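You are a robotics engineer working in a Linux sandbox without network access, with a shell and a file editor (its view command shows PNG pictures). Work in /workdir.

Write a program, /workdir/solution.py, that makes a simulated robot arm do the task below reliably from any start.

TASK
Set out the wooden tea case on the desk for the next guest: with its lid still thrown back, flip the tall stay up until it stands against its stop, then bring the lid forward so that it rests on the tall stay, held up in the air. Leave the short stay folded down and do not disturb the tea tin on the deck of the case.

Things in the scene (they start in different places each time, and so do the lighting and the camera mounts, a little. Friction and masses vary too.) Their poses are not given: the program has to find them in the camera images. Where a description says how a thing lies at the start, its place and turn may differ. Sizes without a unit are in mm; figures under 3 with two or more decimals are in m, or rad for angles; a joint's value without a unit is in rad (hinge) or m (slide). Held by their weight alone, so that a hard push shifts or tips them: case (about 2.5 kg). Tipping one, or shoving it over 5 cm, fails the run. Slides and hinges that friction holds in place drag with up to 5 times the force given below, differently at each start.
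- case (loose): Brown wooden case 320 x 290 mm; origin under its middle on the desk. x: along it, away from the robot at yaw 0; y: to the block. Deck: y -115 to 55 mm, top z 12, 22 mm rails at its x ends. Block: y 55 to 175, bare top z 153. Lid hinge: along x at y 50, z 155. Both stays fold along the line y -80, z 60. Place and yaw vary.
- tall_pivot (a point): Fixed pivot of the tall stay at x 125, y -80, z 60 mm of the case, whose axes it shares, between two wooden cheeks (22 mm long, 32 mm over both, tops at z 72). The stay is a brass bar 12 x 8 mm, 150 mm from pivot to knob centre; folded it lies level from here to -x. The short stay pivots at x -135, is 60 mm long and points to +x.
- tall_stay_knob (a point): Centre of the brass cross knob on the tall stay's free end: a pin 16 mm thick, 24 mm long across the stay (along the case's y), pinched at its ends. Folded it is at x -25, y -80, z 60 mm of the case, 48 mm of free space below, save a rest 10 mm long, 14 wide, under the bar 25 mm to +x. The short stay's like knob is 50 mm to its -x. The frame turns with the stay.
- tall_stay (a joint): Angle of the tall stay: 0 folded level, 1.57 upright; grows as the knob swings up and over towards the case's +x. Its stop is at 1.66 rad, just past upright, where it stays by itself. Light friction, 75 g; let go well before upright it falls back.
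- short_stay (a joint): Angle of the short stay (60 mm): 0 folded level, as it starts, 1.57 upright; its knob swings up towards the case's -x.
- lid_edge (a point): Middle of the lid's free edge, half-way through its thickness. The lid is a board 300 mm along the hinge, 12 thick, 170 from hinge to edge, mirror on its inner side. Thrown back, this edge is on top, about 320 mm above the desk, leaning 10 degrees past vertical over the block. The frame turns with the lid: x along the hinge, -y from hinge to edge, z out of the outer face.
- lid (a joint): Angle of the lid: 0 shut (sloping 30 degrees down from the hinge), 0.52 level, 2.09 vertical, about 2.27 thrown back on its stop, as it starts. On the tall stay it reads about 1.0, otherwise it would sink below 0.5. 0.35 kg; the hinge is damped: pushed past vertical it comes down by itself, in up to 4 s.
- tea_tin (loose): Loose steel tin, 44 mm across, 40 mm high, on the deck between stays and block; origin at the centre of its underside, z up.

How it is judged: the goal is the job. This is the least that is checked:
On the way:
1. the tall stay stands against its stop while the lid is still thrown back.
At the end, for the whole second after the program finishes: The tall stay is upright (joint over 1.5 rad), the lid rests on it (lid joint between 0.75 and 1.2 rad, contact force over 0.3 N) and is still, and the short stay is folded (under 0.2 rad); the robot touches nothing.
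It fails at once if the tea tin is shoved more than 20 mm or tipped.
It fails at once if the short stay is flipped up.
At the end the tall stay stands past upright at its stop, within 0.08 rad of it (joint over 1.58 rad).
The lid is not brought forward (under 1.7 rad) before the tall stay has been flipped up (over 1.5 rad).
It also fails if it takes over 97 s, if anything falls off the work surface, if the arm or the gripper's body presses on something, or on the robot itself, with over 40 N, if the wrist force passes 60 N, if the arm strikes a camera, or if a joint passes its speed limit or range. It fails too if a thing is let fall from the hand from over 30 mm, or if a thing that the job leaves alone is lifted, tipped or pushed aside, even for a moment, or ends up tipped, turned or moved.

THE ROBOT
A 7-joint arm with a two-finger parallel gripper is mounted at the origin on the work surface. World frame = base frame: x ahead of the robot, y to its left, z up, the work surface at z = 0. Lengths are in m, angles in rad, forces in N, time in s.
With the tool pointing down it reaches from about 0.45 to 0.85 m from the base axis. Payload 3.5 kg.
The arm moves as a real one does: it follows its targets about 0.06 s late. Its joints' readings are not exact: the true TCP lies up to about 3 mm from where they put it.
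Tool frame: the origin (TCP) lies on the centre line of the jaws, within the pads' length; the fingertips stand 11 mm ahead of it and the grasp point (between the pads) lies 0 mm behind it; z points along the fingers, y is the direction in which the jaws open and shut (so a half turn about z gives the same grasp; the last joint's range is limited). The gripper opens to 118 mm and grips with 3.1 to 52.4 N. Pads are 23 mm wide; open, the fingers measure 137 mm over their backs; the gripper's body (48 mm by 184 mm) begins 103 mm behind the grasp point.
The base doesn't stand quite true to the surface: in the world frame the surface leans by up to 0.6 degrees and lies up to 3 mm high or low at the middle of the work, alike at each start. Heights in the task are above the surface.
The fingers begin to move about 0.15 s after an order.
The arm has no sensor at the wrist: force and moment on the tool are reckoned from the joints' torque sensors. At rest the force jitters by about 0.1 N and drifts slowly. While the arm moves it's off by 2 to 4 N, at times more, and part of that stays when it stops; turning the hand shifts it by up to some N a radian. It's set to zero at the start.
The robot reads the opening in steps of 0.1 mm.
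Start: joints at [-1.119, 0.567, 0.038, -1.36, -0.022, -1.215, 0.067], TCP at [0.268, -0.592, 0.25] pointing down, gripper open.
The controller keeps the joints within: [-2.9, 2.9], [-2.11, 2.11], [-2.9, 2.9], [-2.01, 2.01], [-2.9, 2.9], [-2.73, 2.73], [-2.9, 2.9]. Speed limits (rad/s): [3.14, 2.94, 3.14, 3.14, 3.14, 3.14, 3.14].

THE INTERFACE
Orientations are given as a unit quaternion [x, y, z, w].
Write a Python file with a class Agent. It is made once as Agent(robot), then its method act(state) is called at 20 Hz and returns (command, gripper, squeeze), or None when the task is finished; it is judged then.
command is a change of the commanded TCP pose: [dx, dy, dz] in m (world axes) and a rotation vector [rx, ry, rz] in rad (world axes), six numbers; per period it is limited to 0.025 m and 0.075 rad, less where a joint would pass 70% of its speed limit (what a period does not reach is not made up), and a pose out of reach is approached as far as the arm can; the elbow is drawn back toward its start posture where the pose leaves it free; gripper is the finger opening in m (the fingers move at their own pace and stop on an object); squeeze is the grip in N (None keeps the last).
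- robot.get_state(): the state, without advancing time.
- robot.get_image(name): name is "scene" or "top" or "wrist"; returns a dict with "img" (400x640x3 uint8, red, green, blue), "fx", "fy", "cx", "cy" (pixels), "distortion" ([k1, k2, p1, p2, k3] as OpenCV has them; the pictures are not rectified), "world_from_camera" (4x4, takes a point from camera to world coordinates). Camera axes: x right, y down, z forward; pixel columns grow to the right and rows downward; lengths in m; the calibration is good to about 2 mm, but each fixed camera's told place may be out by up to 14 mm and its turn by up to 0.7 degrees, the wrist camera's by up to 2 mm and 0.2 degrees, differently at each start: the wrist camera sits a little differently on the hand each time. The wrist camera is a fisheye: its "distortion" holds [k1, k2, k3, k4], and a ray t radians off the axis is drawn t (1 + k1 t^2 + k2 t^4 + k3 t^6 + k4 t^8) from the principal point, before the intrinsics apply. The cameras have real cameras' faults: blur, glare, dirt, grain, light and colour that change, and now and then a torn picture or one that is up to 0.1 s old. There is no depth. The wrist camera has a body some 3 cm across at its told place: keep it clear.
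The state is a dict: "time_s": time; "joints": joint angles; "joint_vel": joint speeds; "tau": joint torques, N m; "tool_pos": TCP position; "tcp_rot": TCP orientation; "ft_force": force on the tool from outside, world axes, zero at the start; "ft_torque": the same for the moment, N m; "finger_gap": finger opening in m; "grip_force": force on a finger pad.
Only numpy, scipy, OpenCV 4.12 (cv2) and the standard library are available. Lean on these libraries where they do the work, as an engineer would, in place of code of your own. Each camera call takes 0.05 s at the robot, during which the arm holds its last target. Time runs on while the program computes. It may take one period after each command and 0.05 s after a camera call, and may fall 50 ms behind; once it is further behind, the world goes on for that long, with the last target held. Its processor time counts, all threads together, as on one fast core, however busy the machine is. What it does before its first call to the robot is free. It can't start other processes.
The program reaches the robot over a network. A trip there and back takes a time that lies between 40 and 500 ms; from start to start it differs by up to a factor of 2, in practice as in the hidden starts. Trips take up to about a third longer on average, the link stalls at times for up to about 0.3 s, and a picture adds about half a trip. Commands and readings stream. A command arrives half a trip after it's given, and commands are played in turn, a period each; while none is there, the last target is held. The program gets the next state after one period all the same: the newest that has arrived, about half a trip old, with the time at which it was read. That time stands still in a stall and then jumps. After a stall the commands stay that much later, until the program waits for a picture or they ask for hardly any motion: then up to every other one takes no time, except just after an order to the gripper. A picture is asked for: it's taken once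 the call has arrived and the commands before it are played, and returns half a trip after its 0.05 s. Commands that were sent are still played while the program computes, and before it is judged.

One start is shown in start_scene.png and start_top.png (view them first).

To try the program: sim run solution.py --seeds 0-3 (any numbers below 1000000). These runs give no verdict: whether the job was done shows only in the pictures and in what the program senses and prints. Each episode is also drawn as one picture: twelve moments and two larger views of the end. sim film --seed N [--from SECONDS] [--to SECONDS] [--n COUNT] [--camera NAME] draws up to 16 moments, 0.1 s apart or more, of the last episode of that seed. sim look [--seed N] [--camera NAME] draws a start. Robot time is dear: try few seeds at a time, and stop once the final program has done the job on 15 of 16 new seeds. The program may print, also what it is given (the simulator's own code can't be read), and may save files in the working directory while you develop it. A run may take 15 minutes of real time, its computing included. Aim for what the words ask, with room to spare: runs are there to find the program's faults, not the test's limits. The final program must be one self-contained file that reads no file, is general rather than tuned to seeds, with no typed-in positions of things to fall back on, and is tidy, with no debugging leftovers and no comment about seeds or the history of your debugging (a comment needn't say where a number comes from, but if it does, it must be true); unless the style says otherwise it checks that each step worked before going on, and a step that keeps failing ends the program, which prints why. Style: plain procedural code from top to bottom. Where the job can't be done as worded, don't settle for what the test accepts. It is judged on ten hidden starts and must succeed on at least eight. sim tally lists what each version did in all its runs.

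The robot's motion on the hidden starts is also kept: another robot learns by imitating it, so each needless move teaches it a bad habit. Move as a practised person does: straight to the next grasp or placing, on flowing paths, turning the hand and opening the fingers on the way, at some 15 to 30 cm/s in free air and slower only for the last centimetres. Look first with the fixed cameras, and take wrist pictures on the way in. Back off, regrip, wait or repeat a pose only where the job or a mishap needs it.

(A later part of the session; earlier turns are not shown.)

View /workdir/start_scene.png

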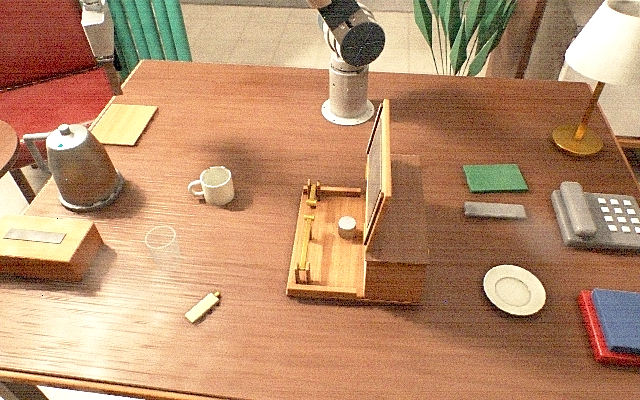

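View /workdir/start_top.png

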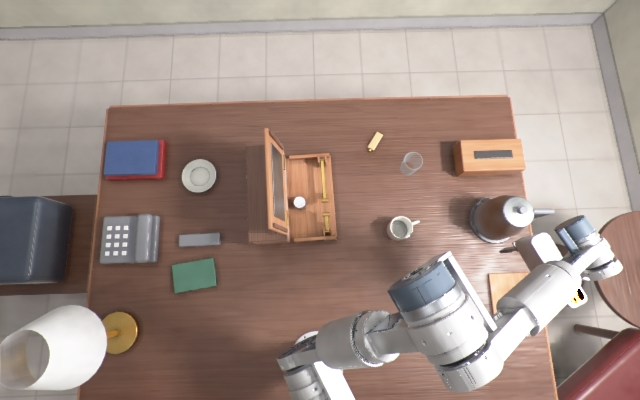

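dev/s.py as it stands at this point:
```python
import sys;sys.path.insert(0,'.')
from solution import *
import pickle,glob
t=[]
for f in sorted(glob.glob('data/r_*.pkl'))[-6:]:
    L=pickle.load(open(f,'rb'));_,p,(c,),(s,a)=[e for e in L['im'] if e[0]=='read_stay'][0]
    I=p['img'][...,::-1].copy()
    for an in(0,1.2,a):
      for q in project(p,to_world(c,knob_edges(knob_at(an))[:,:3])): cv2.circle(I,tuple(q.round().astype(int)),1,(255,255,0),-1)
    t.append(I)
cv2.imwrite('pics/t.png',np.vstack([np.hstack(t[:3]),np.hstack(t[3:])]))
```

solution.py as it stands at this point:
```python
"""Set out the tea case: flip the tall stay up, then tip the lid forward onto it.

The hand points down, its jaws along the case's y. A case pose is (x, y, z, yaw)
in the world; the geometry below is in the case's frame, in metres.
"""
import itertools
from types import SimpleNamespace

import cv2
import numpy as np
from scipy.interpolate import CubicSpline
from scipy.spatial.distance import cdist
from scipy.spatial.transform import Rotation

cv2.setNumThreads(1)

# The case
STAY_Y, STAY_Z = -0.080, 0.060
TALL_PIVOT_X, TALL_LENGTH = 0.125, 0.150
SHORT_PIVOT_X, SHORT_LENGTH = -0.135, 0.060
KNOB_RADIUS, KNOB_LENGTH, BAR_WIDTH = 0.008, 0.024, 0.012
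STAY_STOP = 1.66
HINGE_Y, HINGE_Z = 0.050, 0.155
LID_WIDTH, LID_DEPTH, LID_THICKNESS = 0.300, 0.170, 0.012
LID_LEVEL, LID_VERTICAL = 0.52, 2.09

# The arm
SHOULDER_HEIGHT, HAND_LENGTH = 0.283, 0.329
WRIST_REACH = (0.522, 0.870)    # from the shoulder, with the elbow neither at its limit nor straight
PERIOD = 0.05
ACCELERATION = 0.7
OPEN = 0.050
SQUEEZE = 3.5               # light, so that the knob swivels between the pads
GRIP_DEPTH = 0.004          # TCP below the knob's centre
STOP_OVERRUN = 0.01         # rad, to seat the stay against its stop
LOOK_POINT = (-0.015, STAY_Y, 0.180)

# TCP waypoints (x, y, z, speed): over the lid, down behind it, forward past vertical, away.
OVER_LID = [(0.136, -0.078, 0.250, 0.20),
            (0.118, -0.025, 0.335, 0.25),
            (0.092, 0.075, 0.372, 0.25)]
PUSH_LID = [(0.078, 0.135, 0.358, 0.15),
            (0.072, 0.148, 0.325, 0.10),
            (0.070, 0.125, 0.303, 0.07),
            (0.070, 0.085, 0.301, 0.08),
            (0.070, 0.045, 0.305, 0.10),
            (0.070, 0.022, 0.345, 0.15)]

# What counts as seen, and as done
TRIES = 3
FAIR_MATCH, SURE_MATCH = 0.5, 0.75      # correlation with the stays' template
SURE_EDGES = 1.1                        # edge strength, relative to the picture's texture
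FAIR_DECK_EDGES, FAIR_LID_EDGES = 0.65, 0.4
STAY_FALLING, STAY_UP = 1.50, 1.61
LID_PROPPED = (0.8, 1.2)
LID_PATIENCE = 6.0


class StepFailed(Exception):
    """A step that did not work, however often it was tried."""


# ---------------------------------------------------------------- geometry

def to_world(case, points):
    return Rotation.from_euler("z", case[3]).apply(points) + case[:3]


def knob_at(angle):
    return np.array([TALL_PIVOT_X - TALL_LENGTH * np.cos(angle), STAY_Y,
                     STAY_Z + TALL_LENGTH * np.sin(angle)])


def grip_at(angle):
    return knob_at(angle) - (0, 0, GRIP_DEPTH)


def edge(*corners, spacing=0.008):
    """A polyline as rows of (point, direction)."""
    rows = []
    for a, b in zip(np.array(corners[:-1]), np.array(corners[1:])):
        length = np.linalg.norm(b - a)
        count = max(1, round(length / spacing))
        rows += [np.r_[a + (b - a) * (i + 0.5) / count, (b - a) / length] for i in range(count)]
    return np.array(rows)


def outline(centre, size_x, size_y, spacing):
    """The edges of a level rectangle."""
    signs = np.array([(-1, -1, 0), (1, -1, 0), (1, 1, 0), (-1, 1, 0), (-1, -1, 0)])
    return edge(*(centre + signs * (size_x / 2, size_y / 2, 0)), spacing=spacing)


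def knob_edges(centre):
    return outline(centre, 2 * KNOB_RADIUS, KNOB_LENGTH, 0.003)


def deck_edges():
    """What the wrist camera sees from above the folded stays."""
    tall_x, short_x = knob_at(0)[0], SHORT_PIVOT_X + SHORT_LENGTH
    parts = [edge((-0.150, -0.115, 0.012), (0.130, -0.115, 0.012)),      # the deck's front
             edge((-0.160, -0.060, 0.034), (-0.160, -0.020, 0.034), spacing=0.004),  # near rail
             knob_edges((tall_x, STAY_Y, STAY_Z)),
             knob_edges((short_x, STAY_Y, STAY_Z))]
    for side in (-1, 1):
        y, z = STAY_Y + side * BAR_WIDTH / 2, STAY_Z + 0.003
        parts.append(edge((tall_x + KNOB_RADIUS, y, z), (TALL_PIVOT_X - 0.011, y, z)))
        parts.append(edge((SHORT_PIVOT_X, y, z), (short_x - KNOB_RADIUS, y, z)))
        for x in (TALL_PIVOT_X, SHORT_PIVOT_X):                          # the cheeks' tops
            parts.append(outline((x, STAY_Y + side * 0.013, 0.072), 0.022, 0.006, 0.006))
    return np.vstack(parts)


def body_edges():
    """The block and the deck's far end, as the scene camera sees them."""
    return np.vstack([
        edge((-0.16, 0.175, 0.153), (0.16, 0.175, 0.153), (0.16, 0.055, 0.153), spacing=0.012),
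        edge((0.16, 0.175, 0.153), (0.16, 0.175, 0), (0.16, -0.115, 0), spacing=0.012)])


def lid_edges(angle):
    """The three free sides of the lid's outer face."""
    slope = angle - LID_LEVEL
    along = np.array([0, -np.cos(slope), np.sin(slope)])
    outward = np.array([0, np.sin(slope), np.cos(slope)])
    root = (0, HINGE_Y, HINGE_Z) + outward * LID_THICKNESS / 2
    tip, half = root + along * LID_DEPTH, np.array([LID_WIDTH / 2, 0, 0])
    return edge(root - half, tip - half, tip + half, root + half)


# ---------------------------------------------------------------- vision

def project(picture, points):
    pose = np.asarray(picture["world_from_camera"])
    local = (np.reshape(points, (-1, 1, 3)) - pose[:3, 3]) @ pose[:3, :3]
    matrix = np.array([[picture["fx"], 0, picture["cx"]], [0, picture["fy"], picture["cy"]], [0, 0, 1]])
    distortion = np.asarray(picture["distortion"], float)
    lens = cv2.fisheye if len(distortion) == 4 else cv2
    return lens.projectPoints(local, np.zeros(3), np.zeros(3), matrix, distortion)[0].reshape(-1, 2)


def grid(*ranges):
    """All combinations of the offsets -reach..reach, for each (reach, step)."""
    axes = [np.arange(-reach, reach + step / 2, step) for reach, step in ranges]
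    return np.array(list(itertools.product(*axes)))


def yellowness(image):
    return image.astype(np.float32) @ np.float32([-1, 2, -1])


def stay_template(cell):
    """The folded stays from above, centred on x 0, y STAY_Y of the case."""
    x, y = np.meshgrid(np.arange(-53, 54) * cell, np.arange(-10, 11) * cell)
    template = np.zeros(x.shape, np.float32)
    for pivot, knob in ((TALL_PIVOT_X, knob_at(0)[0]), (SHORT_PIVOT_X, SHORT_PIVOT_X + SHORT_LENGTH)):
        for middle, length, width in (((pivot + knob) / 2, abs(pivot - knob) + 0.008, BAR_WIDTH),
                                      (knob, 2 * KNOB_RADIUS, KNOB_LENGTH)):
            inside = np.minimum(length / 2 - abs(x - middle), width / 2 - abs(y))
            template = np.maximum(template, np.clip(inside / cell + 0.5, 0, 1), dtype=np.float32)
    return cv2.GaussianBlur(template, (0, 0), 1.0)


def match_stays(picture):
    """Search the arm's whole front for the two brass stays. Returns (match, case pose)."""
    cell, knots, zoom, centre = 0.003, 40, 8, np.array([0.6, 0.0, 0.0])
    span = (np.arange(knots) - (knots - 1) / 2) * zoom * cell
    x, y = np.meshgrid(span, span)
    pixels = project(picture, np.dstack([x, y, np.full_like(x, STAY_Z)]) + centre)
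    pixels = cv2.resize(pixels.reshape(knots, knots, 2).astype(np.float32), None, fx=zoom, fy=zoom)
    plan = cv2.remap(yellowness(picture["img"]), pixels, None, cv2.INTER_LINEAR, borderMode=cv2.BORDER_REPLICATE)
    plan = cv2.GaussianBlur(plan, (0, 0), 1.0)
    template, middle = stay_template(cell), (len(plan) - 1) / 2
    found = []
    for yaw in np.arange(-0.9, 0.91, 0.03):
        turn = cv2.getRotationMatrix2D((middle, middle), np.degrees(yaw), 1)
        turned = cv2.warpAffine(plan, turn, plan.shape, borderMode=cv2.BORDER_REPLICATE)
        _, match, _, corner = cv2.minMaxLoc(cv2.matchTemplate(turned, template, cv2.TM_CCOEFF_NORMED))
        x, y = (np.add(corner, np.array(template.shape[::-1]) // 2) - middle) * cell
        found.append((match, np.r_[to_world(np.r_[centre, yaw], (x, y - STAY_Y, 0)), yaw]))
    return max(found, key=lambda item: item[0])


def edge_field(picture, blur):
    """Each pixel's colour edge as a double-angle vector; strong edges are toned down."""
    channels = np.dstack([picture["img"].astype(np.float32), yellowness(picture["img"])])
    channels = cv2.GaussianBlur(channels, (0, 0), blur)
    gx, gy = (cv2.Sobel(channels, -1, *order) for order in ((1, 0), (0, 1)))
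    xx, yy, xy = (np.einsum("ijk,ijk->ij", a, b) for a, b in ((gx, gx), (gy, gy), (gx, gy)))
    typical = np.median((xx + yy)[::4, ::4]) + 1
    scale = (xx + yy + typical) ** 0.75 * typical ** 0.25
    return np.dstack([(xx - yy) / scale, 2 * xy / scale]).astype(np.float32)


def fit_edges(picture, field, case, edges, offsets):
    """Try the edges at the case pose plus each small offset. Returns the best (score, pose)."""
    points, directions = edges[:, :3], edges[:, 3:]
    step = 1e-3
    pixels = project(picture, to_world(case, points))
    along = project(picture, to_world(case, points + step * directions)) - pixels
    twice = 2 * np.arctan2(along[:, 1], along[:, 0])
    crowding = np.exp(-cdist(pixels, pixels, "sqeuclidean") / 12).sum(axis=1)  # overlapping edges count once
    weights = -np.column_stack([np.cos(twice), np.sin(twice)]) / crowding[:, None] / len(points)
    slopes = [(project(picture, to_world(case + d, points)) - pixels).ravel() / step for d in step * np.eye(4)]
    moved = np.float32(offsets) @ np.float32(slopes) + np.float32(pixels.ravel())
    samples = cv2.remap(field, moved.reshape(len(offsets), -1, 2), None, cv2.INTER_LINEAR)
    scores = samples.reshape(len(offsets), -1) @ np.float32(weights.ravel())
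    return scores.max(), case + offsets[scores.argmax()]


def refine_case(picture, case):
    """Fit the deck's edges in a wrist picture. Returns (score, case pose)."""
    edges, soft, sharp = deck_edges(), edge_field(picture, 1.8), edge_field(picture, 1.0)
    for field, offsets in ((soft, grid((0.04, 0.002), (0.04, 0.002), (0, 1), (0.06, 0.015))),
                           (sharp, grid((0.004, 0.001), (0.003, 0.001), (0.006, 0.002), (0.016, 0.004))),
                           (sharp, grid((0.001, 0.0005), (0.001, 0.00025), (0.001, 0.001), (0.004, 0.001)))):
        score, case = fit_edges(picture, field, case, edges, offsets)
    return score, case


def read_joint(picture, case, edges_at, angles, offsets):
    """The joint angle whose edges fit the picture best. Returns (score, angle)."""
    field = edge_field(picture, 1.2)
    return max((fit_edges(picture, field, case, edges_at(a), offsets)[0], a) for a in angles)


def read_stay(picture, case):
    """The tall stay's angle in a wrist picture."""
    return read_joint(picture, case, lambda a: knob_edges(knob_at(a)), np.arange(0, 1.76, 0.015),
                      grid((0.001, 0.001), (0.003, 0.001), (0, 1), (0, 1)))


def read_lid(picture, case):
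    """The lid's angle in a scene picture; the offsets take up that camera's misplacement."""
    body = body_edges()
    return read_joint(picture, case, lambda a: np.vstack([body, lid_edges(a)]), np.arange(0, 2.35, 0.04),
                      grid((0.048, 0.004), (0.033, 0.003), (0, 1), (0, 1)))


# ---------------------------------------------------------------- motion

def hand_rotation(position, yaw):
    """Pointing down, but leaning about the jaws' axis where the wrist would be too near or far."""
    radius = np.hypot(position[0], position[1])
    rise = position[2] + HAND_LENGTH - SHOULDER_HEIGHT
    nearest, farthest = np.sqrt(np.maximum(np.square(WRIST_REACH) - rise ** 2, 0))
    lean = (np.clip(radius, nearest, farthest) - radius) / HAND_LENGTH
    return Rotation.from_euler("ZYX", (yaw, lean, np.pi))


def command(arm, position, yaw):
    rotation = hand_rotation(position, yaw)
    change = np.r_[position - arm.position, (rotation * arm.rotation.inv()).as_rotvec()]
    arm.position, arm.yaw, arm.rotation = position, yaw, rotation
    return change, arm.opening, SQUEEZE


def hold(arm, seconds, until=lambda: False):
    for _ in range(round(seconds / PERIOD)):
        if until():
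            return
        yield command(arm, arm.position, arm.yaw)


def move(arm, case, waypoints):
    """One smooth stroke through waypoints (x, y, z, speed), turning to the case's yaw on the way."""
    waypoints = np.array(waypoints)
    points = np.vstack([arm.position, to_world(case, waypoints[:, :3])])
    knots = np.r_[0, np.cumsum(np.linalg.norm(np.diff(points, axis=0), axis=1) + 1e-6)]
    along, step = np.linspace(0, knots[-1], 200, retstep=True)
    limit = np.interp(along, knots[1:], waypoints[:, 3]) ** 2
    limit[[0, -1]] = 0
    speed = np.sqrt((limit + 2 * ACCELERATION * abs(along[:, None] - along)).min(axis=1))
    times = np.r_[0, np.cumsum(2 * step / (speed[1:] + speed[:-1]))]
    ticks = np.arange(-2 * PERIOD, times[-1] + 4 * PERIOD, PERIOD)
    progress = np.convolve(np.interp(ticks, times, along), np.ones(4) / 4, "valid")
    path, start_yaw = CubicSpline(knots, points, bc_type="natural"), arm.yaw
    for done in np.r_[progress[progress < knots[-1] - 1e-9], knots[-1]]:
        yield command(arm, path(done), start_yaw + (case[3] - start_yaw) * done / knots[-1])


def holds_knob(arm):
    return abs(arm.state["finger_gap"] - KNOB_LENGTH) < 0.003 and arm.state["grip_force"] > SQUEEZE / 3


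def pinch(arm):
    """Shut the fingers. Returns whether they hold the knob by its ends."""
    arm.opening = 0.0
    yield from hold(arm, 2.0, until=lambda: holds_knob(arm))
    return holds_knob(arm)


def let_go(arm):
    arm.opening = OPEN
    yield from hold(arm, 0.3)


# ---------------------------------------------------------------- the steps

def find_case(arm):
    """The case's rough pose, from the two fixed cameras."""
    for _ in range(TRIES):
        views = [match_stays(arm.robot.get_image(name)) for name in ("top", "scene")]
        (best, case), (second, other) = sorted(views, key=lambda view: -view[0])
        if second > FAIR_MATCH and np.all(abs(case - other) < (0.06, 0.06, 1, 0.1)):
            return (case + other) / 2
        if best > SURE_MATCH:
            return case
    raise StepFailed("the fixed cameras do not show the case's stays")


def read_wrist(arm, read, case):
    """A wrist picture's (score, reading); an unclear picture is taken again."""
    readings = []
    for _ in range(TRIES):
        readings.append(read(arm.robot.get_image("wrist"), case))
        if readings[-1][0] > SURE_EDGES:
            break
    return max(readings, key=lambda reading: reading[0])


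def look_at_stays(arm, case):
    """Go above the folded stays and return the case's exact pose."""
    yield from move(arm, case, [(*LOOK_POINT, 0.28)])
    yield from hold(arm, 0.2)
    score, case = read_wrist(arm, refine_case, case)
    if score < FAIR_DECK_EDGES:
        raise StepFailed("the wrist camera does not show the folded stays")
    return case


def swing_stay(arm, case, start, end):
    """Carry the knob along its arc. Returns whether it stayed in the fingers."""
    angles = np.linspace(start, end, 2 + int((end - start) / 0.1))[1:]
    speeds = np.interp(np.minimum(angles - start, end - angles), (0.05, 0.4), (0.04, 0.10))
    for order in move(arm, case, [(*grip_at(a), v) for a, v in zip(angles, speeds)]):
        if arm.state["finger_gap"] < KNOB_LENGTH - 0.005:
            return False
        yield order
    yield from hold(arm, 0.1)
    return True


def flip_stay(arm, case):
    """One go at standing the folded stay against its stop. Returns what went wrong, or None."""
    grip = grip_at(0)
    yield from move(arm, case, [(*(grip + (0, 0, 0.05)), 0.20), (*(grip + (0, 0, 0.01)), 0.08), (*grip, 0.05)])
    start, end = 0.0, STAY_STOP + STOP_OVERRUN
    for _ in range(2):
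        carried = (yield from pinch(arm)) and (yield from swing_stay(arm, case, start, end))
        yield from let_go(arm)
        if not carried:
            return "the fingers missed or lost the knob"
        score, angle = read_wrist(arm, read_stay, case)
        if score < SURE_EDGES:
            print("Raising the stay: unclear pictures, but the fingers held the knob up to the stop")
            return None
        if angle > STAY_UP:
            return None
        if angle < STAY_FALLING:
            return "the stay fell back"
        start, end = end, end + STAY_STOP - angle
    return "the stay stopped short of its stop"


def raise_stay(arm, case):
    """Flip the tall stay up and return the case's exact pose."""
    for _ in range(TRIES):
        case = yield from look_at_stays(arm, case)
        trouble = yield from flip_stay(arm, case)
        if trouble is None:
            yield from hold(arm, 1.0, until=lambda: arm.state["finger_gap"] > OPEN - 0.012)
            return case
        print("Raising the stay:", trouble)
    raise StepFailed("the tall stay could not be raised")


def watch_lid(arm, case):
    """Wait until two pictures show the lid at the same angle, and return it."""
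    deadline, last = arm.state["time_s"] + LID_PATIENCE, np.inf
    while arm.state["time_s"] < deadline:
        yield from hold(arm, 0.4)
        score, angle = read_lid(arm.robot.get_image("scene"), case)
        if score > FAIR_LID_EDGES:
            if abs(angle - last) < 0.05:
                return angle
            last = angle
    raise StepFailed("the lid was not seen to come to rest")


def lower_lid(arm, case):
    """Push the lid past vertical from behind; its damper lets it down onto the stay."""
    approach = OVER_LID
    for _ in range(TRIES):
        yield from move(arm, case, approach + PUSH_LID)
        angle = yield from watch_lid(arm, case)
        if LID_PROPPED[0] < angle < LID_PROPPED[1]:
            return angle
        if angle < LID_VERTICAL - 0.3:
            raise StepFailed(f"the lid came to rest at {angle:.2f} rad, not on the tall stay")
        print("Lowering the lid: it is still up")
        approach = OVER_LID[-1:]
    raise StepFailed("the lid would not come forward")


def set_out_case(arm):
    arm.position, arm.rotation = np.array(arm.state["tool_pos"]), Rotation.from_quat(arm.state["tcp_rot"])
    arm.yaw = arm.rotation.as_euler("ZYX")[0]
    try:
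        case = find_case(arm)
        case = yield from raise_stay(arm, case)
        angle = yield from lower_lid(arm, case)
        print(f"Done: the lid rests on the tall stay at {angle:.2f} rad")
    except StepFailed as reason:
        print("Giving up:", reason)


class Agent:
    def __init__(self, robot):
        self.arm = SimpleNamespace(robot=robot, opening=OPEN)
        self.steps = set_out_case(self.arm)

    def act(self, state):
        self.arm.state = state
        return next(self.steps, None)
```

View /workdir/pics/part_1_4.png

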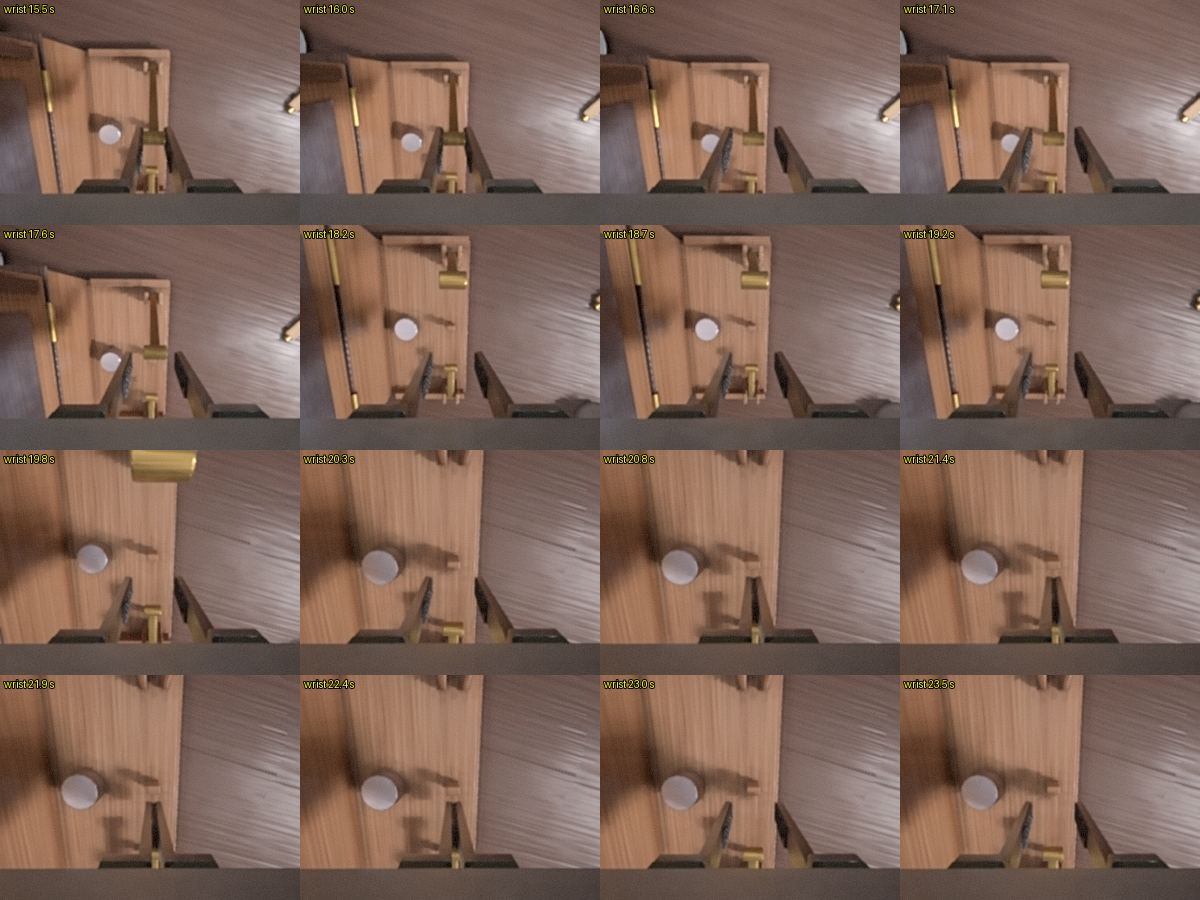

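```bash
cd /workdir; python3 - <<'E'
s=open('solution.py').read()
def rep(a,b):
    global s
    assert s.count(a)==1,a
    s=s.replace(a,b)
a=s.index("def flip_stay");b=s.index("def watch_lid")
s=s[:a]+'''def raise_stay(arm, case):
    """Stand the tall stay against its stop and return the case's exact pose."""
    angle = 0.0
    for _ in range(TRIES):
        if angle < STAY_FOLDED:
            angle = 0.0
            case = yield from look_at_stays(arm, case)
            approach = ((0.05, 0.20), (0.01, 0.08), (0, 0.05))
        else:
            approach = ((0, 0.08),)
        yield from move(arm, case, [(*(grip_at(angle) + (0, 0, above)), speed) for above, speed in approach])
        carried = (yield from pinch(arm)) and (yield from swing_stay(arm, case, angle))
        yield from let_go(arm)

        # Where the pictures are unclear, the fingers' word counts: they held the knob to the stop.
        score, angle = read_wrist(arm, read_stay, case)
        if (angle > STAY_UP) if score > SURE_EDGES else carried:
            yield from hold(arm, 1.0, until=lambda: arm.state["finger_gap"] > OPEN - 0.012)
            return case

        # The stay may fall back, or friction may hold it part-way: see where it settles.
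        print("The stay is short of its stop" if carried else "The fingers missed or lost the knob")
        yield from hold(arm, 1.0)
        score, angle = read_wrist(arm, read_stay, case)
        angle = min(angle, STAY_UP) if score > SURE_EDGES else 0.0
    raise StepFailed("the tall stay could not be raised")


'''+s[b:]
rep('''def swing_stay(arm, case, start, end):
    """Carry the knob along its arc. Returns whether it stayed in the fingers."""
''','''def swing_stay(arm, case, start):
    """Carry the knob along its arc to the stop. Returns whether it stayed in the fingers."""
    end = STAY_STOP + STOP_OVERRUN
''')
rep("STAY_FALLING, STAY_UP = 1.50, 1.61","STAY_FOLDED, STAY_UP = 0.3, 1.61")
rep('print("Lowering the lid: it is still up")','print("The lid is still up")')
open('solution.py','w').write(s)
E
cat > dev/f1.py <<'E'

_n={'s':0,'m':0}
_move=move
def move(arm,case,w):
    w=np.array(w)
    if w[-1,2]==.345:
        _n['m']+=1
        if _n['m']==1: w[3:-1,2]=.36
    return _move(arm,case,w)
_sw=swing_stay
def swing_stay(arm,case,a):
    global STOP_OVERRUN
    _n['s']+=1
    STOP_OVERRUN={1:.7-1.66,2:1.3-1.66}.get(_n['s'],.01)
    return _sw(arm,case,a)
E
cat solution.py dev/log_tail.py dev/f1.py > dev/d.py; sim run dev/d.py --seeds 4
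```

```text
seed 4: ran (35.09 s, 0.51 s of it while the program computed)
  peaks (forces smoothed over 0.04 s; joint_speed as a share of its limit): {'wrist_N': 7.54, 'joint_speed': 0.17}
  printed:
    match_stays 0.00 0.95 [0.5598 0.117  0.     0.27  ]
    match_stays 0.00 0.69 [0.2525 0.3264 0.     0.3   ]
    refine_case 4.53 2.04 [ 0.5653  0.1135 -0.003   0.278 ]
    read_stay 9.99 2.14 0.765
    The stay is short of its stop
    read_stay 11.74 2.29 0.765
    read_stay 15.82 1.98 1.275
    The stay is short of its stop
    read_stay 17.65 1.97 1.26
    read_stay 21.41 2.36 1.68
    read_lid 26.02 0.89 2.24
    read_lid 27.27 0.88 2.24
    The lid is still up
    read_lid 31.45 1.13 1.0
    read_lid 32.73 1.12 1.0
    Done: the lid rests on the tall stay at 1.00 rad
seed 4 drawn, picture: /workdir/pics/film_19_4.png
1 run
```

```bash
cd /workdir; sim run solution.py --seeds 100-107; sim tally solution.py
```

```text
seed 100: ran (18.41 s, 0.21 s of it while the program computed)
  peaks (forces smoothed over 0.04 s; joint_speed as a share of its limit): {'wrist_N': 6.88, 'joint_speed': 0.15}
  printed:
    Done: the lid rests on the tall stay at 1.04 rad
seed 101: ran (18.62 s, 0.35 s of it while the program computed)
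  peaks (forces smoothed over 0.04 s; joint_speed as a share of its limit): {'wrist_N': 6.33, 'joint_speed': 0.17}
  printed:
    Done: the lid rests on the tall stay at 0.96 rad
seed 102: ran (18.74 s, 0.3 s of it while the program computed)
  peaks (forces smoothed over 0.04 s; joint_speed as a share of its limit): {'wrist_N': 7.64, 'joint_speed': 0.19}
  printed:
    Done: the lid rests on the tall stay at 1.04 rad
seed 103: ran (17.95 s, 0.23 s of it while the program computed)
  peaks (forces smoothed over 0.04 s; joint_speed as a share of its limit): {'wrist_N': 9.89, 'joint_speed': 0.15}
  printed:
    Done: the lid rests on the tall stay at 1.08 rad
seed 104: ran (18.27 s, 0.37 s of it while the program computed)
  peaks (forces smoothed over 0.04 s; joint_speed as a share of its limit): {'wrist_N': 8.71, 'joint_speed': 0.18}
  printed:
    Done: the lid rests on the tall stay at 1.00 rad
seed 105: ran (19.93 s, 0.37 s of it while the program computed)
  peaks (forces smoothed over 0.04 s; joint_speed as a share of its limit): {'wrist_N': 10.18, 'joint_speed': 0.17}
  printed:
    Done: the lid rests on the tall stay at 0.88 rad
seed 106: ran (18.73 s, 0.4 s of it while the program computed)
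  peaks (forces smoothed over 0.04 s; joint_speed as a share of its limit): {'wrist_N': 8.32, 'joint_speed': 0.15}
  printed:
    Done: the lid rests on the tall stay at 1.04 rad
seed 107: ran (18.83 s, 0.42 s of it while the program computed)
  peaks (forces smoothed over 0.04 s; joint_speed as a share of its limit): {'wrist_N': 7.42, 'joint_speed': 0.16}
  printed:
    Done: the lid rests on the tall stay at 1.00 rad
seed 100 drawn, picture: /workdir/pics/film_27_100.png
seed 101 drawn, picture: /workdir/pics/film_27_101.png
seed 102 drawn, picture: /workdir/pics/film_27_102.png
seed 103 drawn, picture: /workdir/pics/film_27_103.png
seed 104 drawn, picture: /workdir/pics/film_27_104.png
seed 105 drawn, picture: /workdir/pics/film_27_105.png
seed 106 drawn, picture: /workdir/pics/film_27_106.png
seed 107 drawn, picture: /workdir/pics/film_27_107.png
8 run
version 1, dev/grab.py: 8 runs, on seeds 0-7; peak wrist force 0 N, highest fall 0 mm, largest shift of a thing to be left alone 0 mm
version 2, dev/p1.py: 2 runs, on seeds 0-1; peak wrist force 9 N, highest fall 0 mm, largest shift of a thing to be left alone 4 mm
version 3, dev/d.py: 4 runs, on seeds 0-3; peak wrist force 9 N, highest fall 0 mm, largest shift of a thing to be left alone 2 mm
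version 4, dev/d.py: 2 runs, on seeds 4-5; peak wrist force 8 N, highest fall 0 mm, largest shift of a thing to be left alone 3 mm
version 5, dev/d.py: 1 runs, on seeds 4; peak wrist force 7 N, highest fall 0 mm, largest shift of a thing to be left alone 1 mm
version 6, dev/d2.py: 1 runs, on seeds 6; peak wrist force 9 N, highest fall 0 mm, largest shift of a thing to be left alone 2 mm
version 7, dev/d.py: 1 runs, on seeds 4; peak wrist force 8 N, highest fall 0 mm, largest shift of a thing to be left alone 3 mm
version 8, solution.py as it stands: 8 runs, on seeds 100-107; peak wrist force 10 N, highest fall 0 mm, largest shift of a thing to be left alone 2 mm
```

```bash
cd /workdir; cat > dev/end.py <<'E'
import cv2,sys,glob,numpy as np
t=[]
for s in range(int(sys.argv[1]),int(sys.argv[1])+8):
    I=cv2.imread(glob.glob(f'pics/film_*_{s}.png')[0]); a=cv2.resize(I[490:660,980:1150],(480,480),interpolation=cv2.INTER_CUBIC)
    cv2.putText(a,str(s),(5,25),0,.8,(0,255,255),2); t.append(a)
cv2.imwrite('pics/t.png',np.vstack([np.hstack(t[:4]),np.hstack(t[4:])]))
E
python3 dev/end.py 100
```

View /workdir/pics/t.png

View /workdir/pics/film_27_105.png

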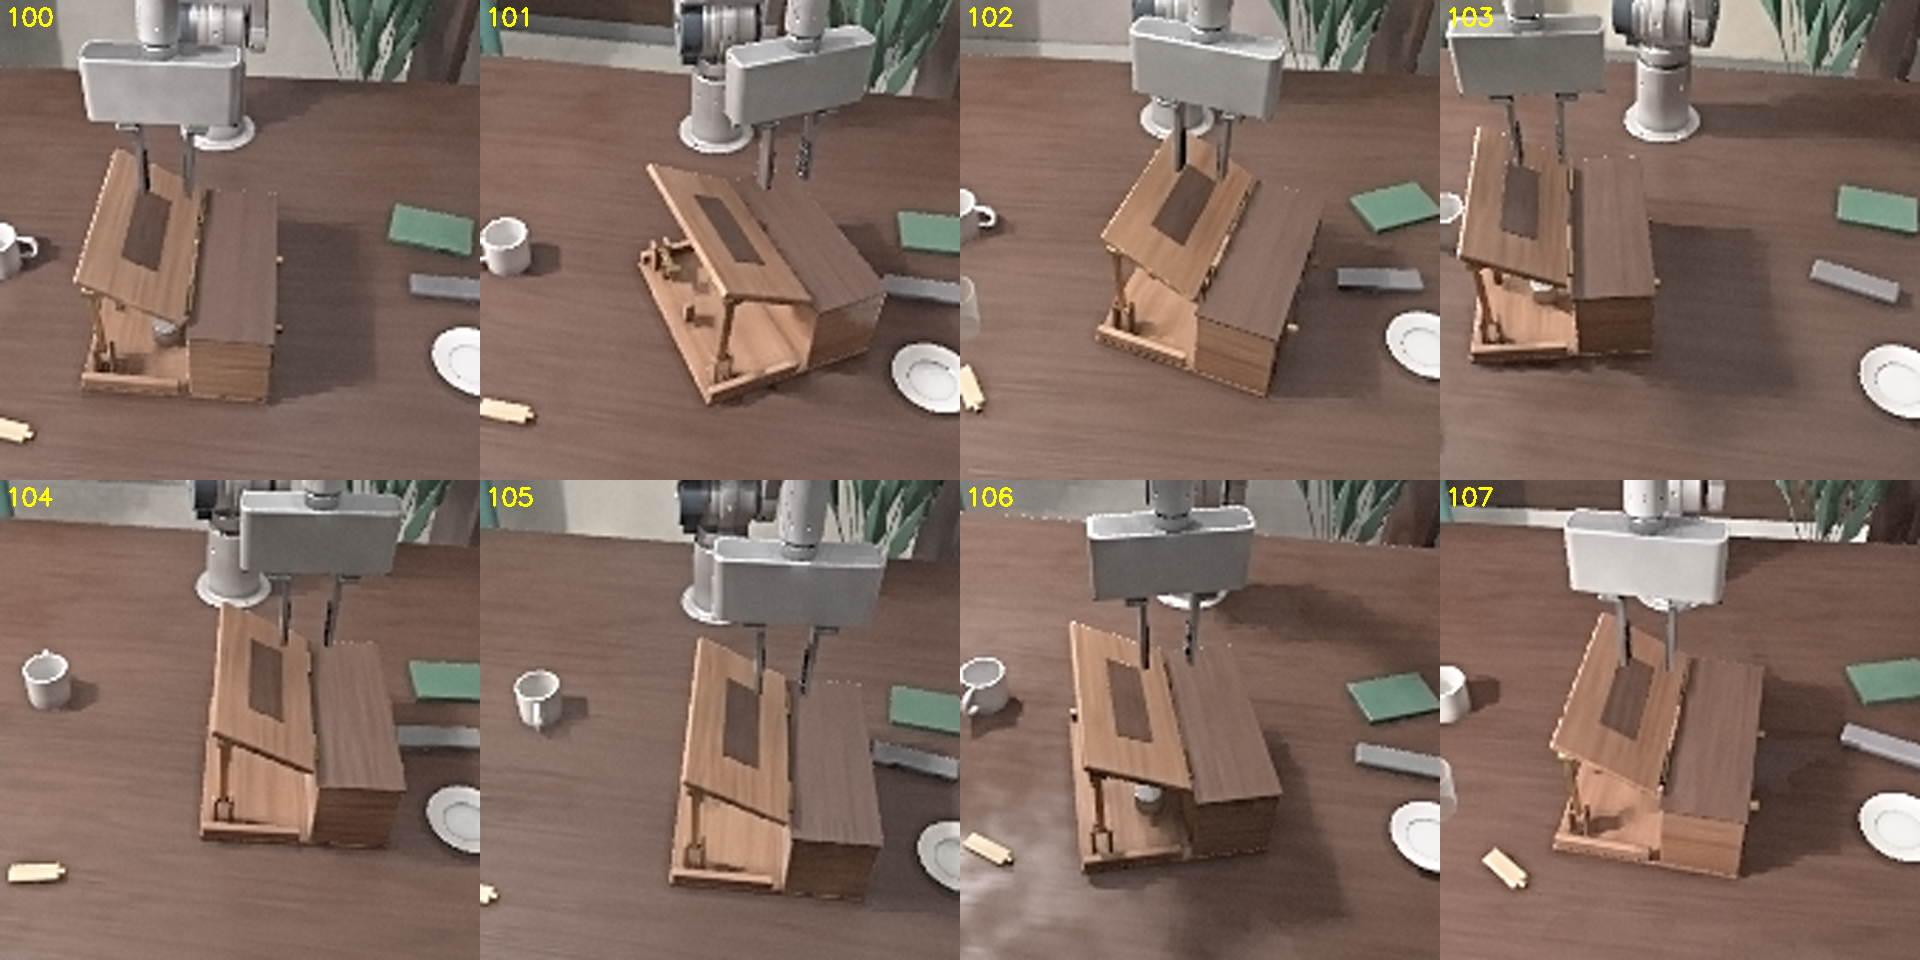

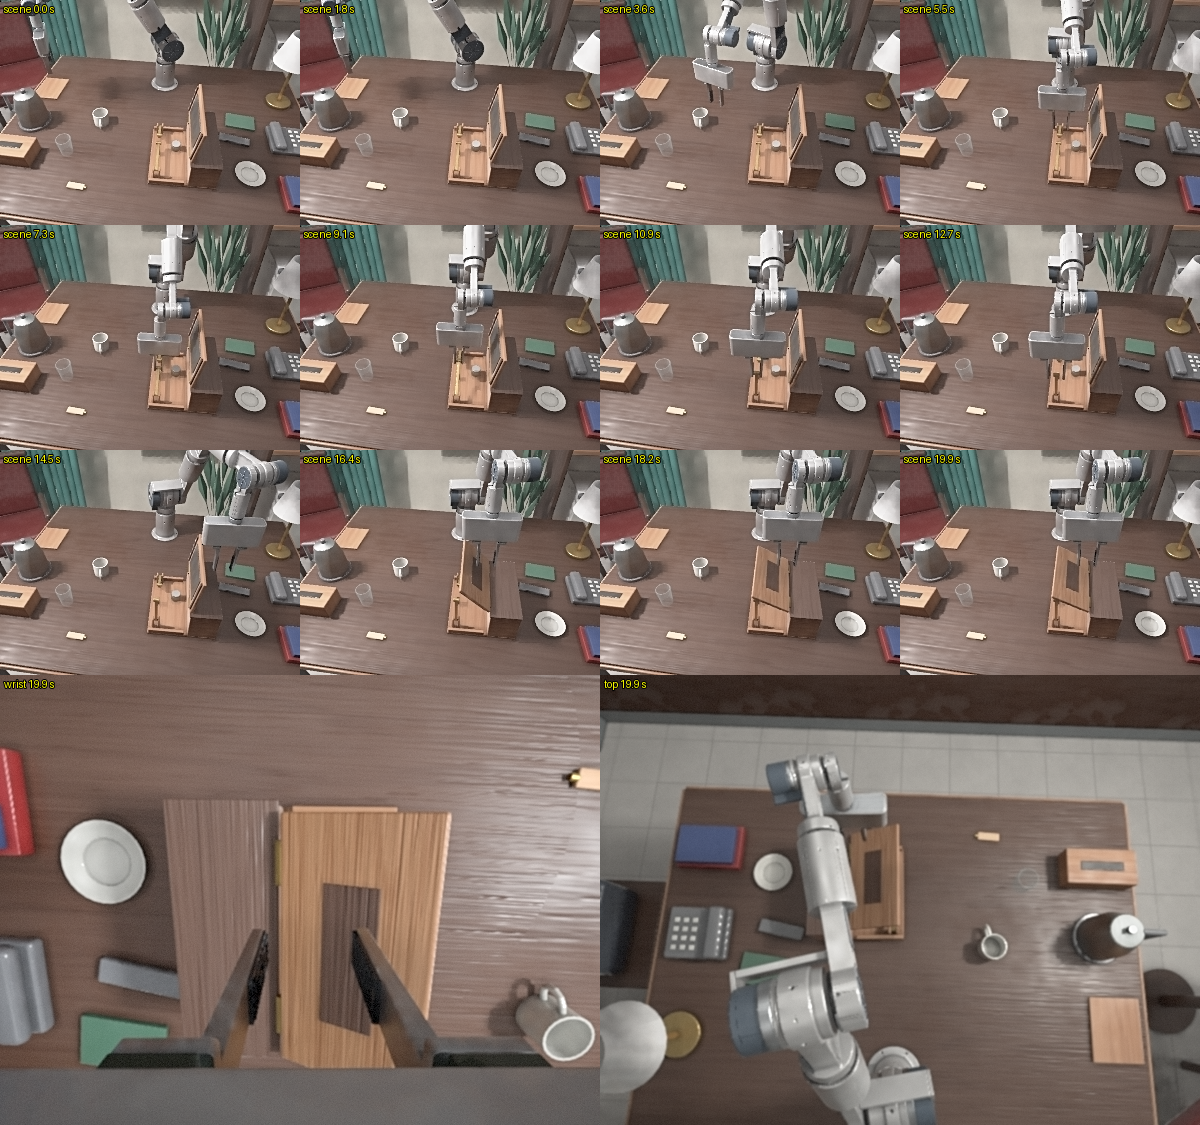

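```bash
cd /workdir; sed -n '1,62p;235,420p' solution.py; python3 -m pyflakes solution.py 2>&1 | head
```

```text
"""Set out the tea case: flip the tall stay up, then tip the lid forward onto it.

The hand points down, its jaws along the case's y. A case pose is (x, y, z, yaw)
in the world; the geometry below is in the case's frame, in metres.
"""
import itertools
from types import SimpleNamespace

import cv2
import numpy as np
from scipy.interpolate import CubicSpline
from scipy.spatial.distance import cdist
from scipy.spatial.transform import Rotation

cv2.setNumThreads(1)

# The case
STAY_Y, STAY_Z = -0.080, 0.060
TALL_PIVOT_X, TALL_LENGTH = 0.125, 0.150
SHORT_PIVOT_X, SHORT_LENGTH = -0.135, 0.060
KNOB_RADIUS, KNOB_LENGTH, BAR_WIDTH = 0.008, 0.024, 0.012
STAY_STOP = 1.66
HINGE_Y, HINGE_Z = 0.050, 0.155
LID_WIDTH, LID_DEPTH, LID_THICKNESS = 0.300, 0.170, 0.012
LID_LEVEL, LID_VERTICAL = 0.52, 2.09

# The arm
SHOULDER_HEIGHT, HAND_LENGTH = 0.283, 0.329
WRIST_REACH = (0.522, 0.870)    # from the shoulder, with the elbow neither at its limit nor straight
PERIOD = 0.05
ACCELERATION = 0.7
OPEN = 0.050
SQUEEZE = 3.5               # light, so that the knob swivels between the pads
GRIP_DEPTH = 0.004          # TCP below the knob's centre
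STOP_OVERRUN = 0.01         # rad, to seat the stay against its stop
LOOK_POINT = (-0.015, STAY_Y, 0.180)

# TCP waypoints (x, y, z, speed): over the lid, down behind it, forward past vertical, away.
OVER_LID = [(0.136, -0.078, 0.250, 0.20),
            (0.118, -0.025, 0.335, 0.25),
            (0.092, 0.075, 0.372, 0.25)]
PUSH_LID = [(0.078, 0.135, 0.358, 0.15),
            (0.072, 0.148, 0.325, 0.10),
            (0.070, 0.125, 0.303, 0.07),
            (0.070, 0.085, 0.301, 0.08),
            (0.070, 0.045, 0.305, 0.10),
            (0.070, 0.022, 0.345, 0.15)]

# What counts as seen, and as done
TRIES = 3
FAIR_MATCH, SURE_MATCH = 0.5, 0.75      # correlation with the stays' template
SURE_EDGES = 1.1                        # edge strength, relative to the picture's texture
FAIR_DECK_EDGES, FAIR_LID_EDGES = 0.65, 0.4
STAY_FOLDED, STAY_UP = 0.3, 1.61
LID_PROPPED = (0.8, 1.2)
LID_PATIENCE = 6.0


class StepFailed(Exception):
    """A step that did not work, however often it was tried."""


    body = body_edges()
    return read_joint(picture, case, lambda a: np.vstack([body, lid_edges(a)]), np.arange(0, 2.35, 0.04),
                      grid((0.048, 0.004), (0.033, 0.003), (0, 1), (0, 1)))


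# ---------------------------------------------------------------- motion

def hand_rotation(position, yaw):
    """Pointing down, but leaning about the jaws' axis where the wrist would be too near or far."""
    radius = np.hypot(position[0], position[1])
    rise = position[2] + HAND_LENGTH - SHOULDER_HEIGHT
    nearest, farthest = np.sqrt(np.maximum(np.square(WRIST_REACH) - rise ** 2, 0))
    lean = (np.clip(radius, nearest, farthest) - radius) / HAND_LENGTH
    return Rotation.from_euler("ZYX", (yaw, lean, np.pi))


def command(arm, position, yaw):
    rotation = hand_rotation(position, yaw)
    change = np.r_[position - arm.position, (rotation * arm.rotation.inv()).as_rotvec()]
    arm.position, arm.yaw, arm.rotation = position, yaw, rotation
    return change, arm.opening, SQUEEZE


def hold(arm, seconds, until=lambda: False):
    for _ in range(round(seconds / PERIOD)):
        if until():
            return
        yield command(arm, arm.position, arm.yaw)


def move(arm, case, waypoints):
    """One smooth stroke through waypoints (x, y, z, speed), turning to the case's yaw on the way."""
    waypoints = np.array(waypoints)
    points = np.vstack([arm.position, to_world(case, waypoints[:, :3])])
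    knots = np.r_[0, np.cumsum(np.linalg.norm(np.diff(points, axis=0), axis=1) + 1e-6)]
    along, step = np.linspace(0, knots[-1], 200, retstep=True)
    limit = np.interp(along, knots[1:], waypoints[:, 3]) ** 2
    limit[[0, -1]] = 0
    speed = np.sqrt((limit + 2 * ACCELERATION * abs(along[:, None] - along)).min(axis=1))
    times = np.r_[0, np.cumsum(2 * step / (speed[1:] + speed[:-1]))]
    ticks = np.arange(-2 * PERIOD, times[-1] + 4 * PERIOD, PERIOD)
    progress = np.convolve(np.interp(ticks, times, along), np.ones(4) / 4, "valid")
    path, start_yaw = CubicSpline(knots, points, bc_type="natural"), arm.yaw
    for done in np.r_[progress[progress < knots[-1] - 1e-9], knots[-1]]:
        yield command(arm, path(done), start_yaw + (case[3] - start_yaw) * done / knots[-1])


def holds_knob(arm):
    return abs(arm.state["finger_gap"] - KNOB_LENGTH) < 0.003 and arm.state["grip_force"] > SQUEEZE / 3


def pinch(arm):
    """Shut the fingers. Returns whether they hold the knob by its ends."""
    arm.opening = 0.0
    yield from hold(arm, 2.0, until=lambda: holds_knob(arm))
    return holds_knob(arm)


def let_go(arm):
    arm.opening = OPEN
    yield from hold(arm, 0.3)


# ---------------------------------------------------------------- the steps

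def find_case(arm):
    """The case's rough pose, from the two fixed cameras."""
    for _ in range(TRIES):
        views = [match_stays(arm.robot.get_image(name)) for name in ("top", "scene")]
        (best, case), (second, other) = sorted(views, key=lambda view: -view[0])
        if second > FAIR_MATCH and np.all(abs(case - other) < (0.06, 0.06, 1, 0.1)):
            return (case + other) / 2
        if best > SURE_MATCH:
            return case
    raise StepFailed("the fixed cameras do not show the case's stays")


def read_wrist(arm, read, case):
    """A wrist picture's (score, reading); an unclear picture is taken again."""
    readings = []
    for _ in range(TRIES):
        readings.append(read(arm.robot.get_image("wrist"), case))
        if readings[-1][0] > SURE_EDGES:
            break
    return max(readings, key=lambda reading: reading[0])


def look_at_stays(arm, case):
    """Go above the folded stays and return the case's exact pose."""
    yield from move(arm, case, [(*LOOK_POINT, 0.28)])
    yield from hold(arm, 0.2)
    score, case = read_wrist(arm, refine_case, case)
    if score < FAIR_DECK_EDGES:
        raise StepFailed("the wrist camera does not show the folded stays")
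    return case


def swing_stay(arm, case, start):
    """Carry the knob along its arc to the stop. Returns whether it stayed in the fingers."""
    end = STAY_STOP + STOP_OVERRUN
    angles = np.linspace(start, end, 2 + int((end - start) / 0.1))[1:]
    speeds = np.interp(np.minimum(angles - start, end - angles), (0.05, 0.4), (0.04, 0.10))
    for order in move(arm, case, [(*grip_at(a), v) for a, v in zip(angles, speeds)]):
        if arm.state["finger_gap"] < KNOB_LENGTH - 0.005:
            return False
        yield order
    yield from hold(arm, 0.1)
    return True


def raise_stay(arm, case):
    """Stand the tall stay against its stop and return the case's exact pose."""
    angle = 0.0
    for _ in range(TRIES):
        if angle < STAY_FOLDED:
            angle = 0.0
            case = yield from look_at_stays(arm, case)
            approach = ((0.05, 0.20), (0.01, 0.08), (0, 0.05))
        else:
            approach = ((0, 0.08),)
        yield from move(arm, case, [(*(grip_at(angle) + (0, 0, above)), speed) for above, speed in approach])
        carried = (yield from pinch(arm)) and (yield from swing_stay(arm, case, angle))
        yield from let_go(arm)

        # Where the pictures are unclear, the fingers' word counts: they held the knob to the stop.
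        score, angle = read_wrist(arm, read_stay, case)
        if (angle > STAY_UP) if score > SURE_EDGES else carried:
            yield from hold(arm, 1.0, until=lambda: arm.state["finger_gap"] > OPEN - 0.012)
            return case

        # The stay may fall back, or friction may hold it part-way: see where it settles.
        print("The stay is short of its stop" if carried else "The fingers missed or lost the knob")
        yield from hold(arm, 1.0)
        score, angle = read_wrist(arm, read_stay, case)
        angle = min(angle, STAY_UP) if score > SURE_EDGES else 0.0
    raise StepFailed("the tall stay could not be raised")


def watch_lid(arm, case):
    """Wait until two pictures show the lid at the same angle, and return it."""
    deadline, last = arm.state["time_s"] + LID_PATIENCE, np.inf
    while arm.state["time_s"] < deadline:
        yield from hold(arm, 0.4)
        score, angle = read_lid(arm.robot.get_image("scene"), case)
        if score > FAIR_LID_EDGES:
            if abs(angle - last) < 0.05:
                return angle
            last = angle
    raise StepFailed("the lid was not seen to come to rest")


def lower_lid(arm, case):
    """Push the lid past vertical from behind; its damper lets it down onto the stay."""
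    approach = OVER_LID
    for _ in range(TRIES):
        yield from move(arm, case, approach + PUSH_LID)
        angle = yield from watch_lid(arm, case)
        if LID_PROPPED[0] < angle < LID_PROPPED[1]:
            return angle
        if angle < LID_VERTICAL - 0.3:
            raise StepFailed(f"the lid came to rest at {angle:.2f} rad, not on the tall stay")
        print("The lid is still up")
        approach = OVER_LID[-1:]
    raise StepFailed("the lid would not come forward")


def set_out_case(arm):
    arm.position, arm.rotation = np.array(arm.state["tool_pos"]), Rotation.from_quat(arm.state["tcp_rot"])
    arm.yaw = arm.rotation.as_euler("ZYX")[0]
    try:
        case = find_case(arm)
        case = yield from raise_stay(arm, case)
        angle = yield from lower_lid(arm, case)
        print(f"Done: the lid rests on the tall stay at {angle:.2f} rad")
    except StepFailed as reason:
        print("Giving up:", reason)


class Agent:
    def __init__(self, robot):
        self.arm = SimpleNamespace(robot=robot, opening=OPEN)
        self.steps = set_out_case(self.arm)

    def act(self, state):
        self.arm.state = state
        return next(self.steps, None)
```

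```bash
cd /workdir; sim run solution.py --seeds 108-115 | grep -v drawn; sim tally | tail -1; python3 dev/end.py 108
```

View /workdir/pics/t.png

```text
seed 108: ran (18.26 s, 0.37 s of it while the program computed)
  peaks (forces smoothed over 0.04 s; joint_speed as a share of its limit): {'wrist_N': 6.91, 'joint_speed': 0.14}
  printed:
    Done: the lid rests on the tall stay at 1.08 rad
seed 109: ran (19.73 s, 0.42 s of it while the program computed)
  peaks (forces smoothed over 0.04 s; joint_speed as a share of its limit): {'wrist_N': 9.62, 'joint_speed': 0.18}
  printed:
    Done: the lid rests on the tall stay at 1.04 rad
seed 110: ran (19.72 s, 0.37 s of it while the program computed)
  peaks (forces smoothed over 0.04 s; joint_speed as a share of its limit): {'wrist_N': 5.72, 'joint_speed': 0.17}
  printed:
    Done: the lid rests on the tall stay at 1.04 rad
seed 111: ran (19.64 s, 0.37 s of it while the program computed)
  peaks (forces smoothed over 0.04 s; joint_speed as a share of its limit): {'wrist_N': 7.49, 'joint_speed': 0.15}
  printed:
    Done: the lid rests on the tall stay at 1.00 rad
seed 112: ran (19.81 s, 0.28 s of it while the program computed)
  peaks (forces smoothed over 0.04 s; joint_speed as a share of its limit): {'wrist_N': 10.74, 'joint_speed': 0.17}
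  printed:
    Done: the lid rests on the tall stay at 1.04 rad
seed 113: ran (19.36 s, 0.36 s of it while the program computed)
  peaks (forces smoothed over 0.04 s; joint_speed as a share of its limit): {'wrist_N': 7.42, 'joint_speed': 0.15}
  printed:
    Done: the lid rests on the tall stay at 1.04 rad
seed 114: ran (19.32 s, 0.63 s of it while the program computed)
  peaks (forces smoothed over 0.04 s; joint_speed as a share of its limit): {'wrist_N': 6.61, 'joint_speed': 0.17}
  printed:
    Done: the lid rests on the tall stay at 1.00 rad
seed 115: ran (18.62 s, 0.23 s of it while the program computed)
  peaks (forces smoothed over 0.04 s; joint_speed as a share of its limit): {'wrist_N': 6.93, 'joint_speed': 0.16}
  printed:
    Done: the lid rests on the tall stay at 1.00 rad
8 run
version 8, solution.py as it stands: 16 runs, on seeds 100-115; peak wrist force 11 N, highest fall 0 mm, largest shift of a thing to be left alone 3 mm
```

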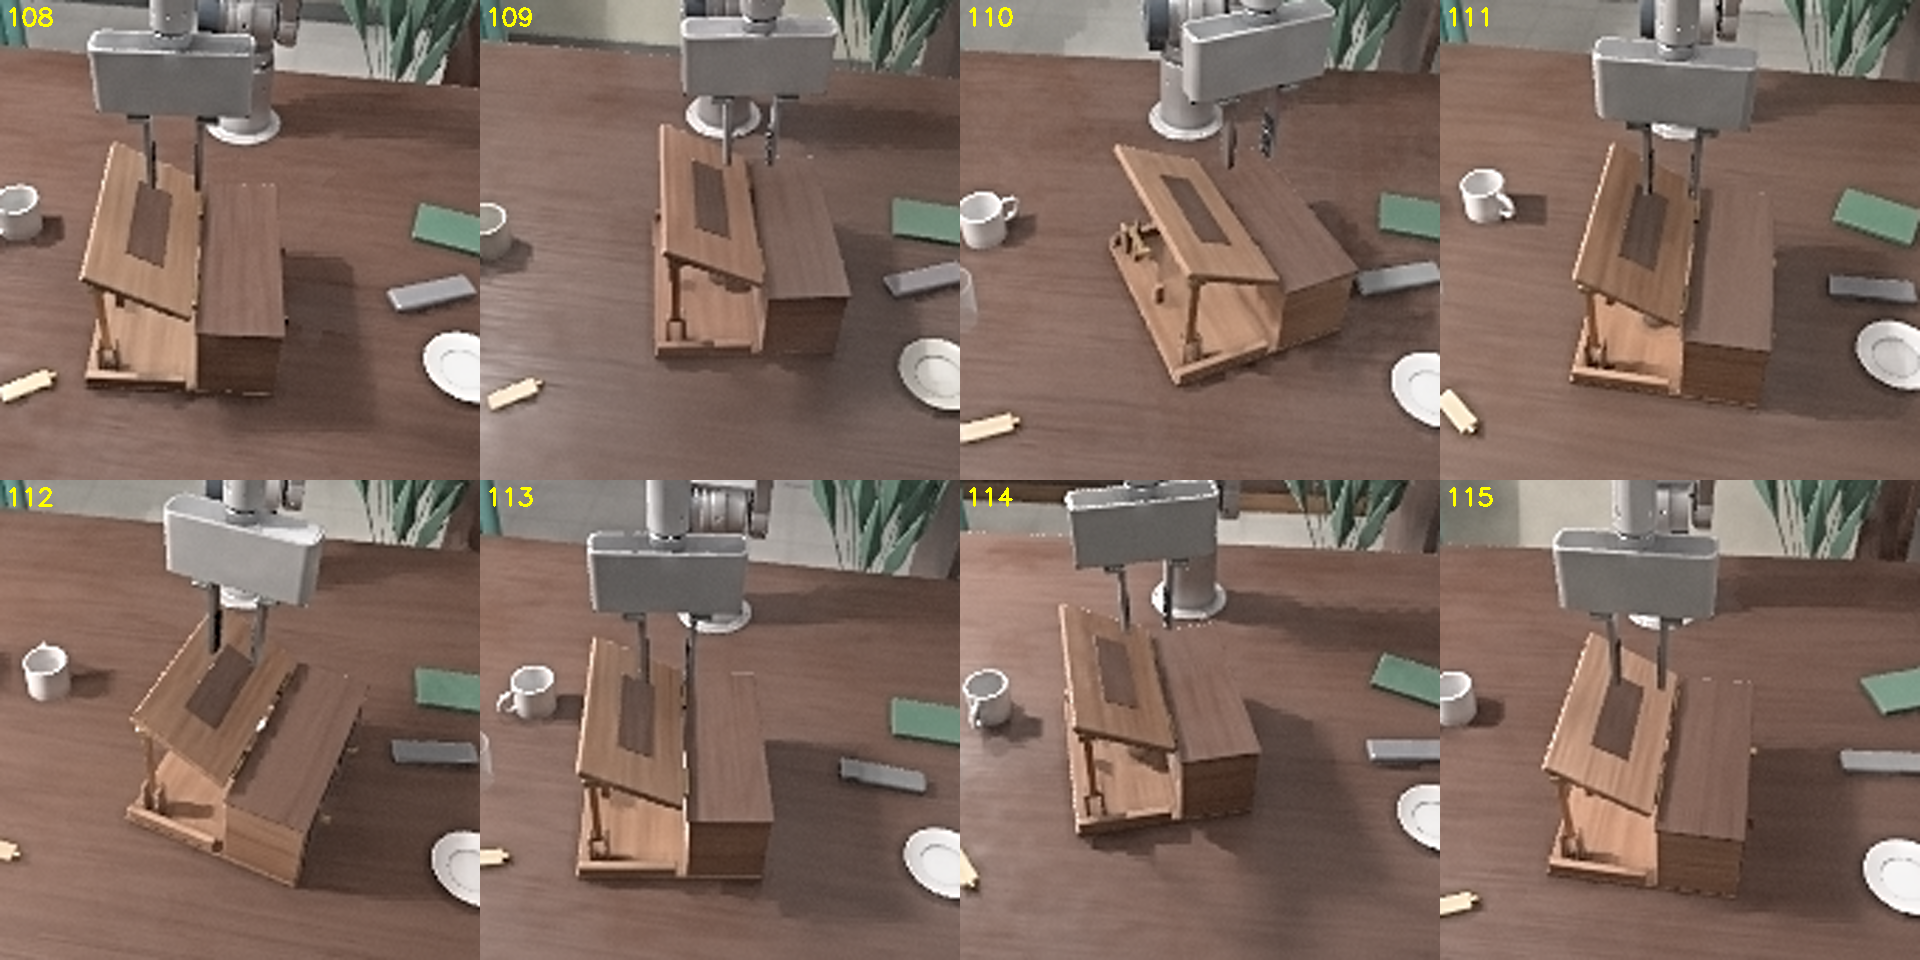

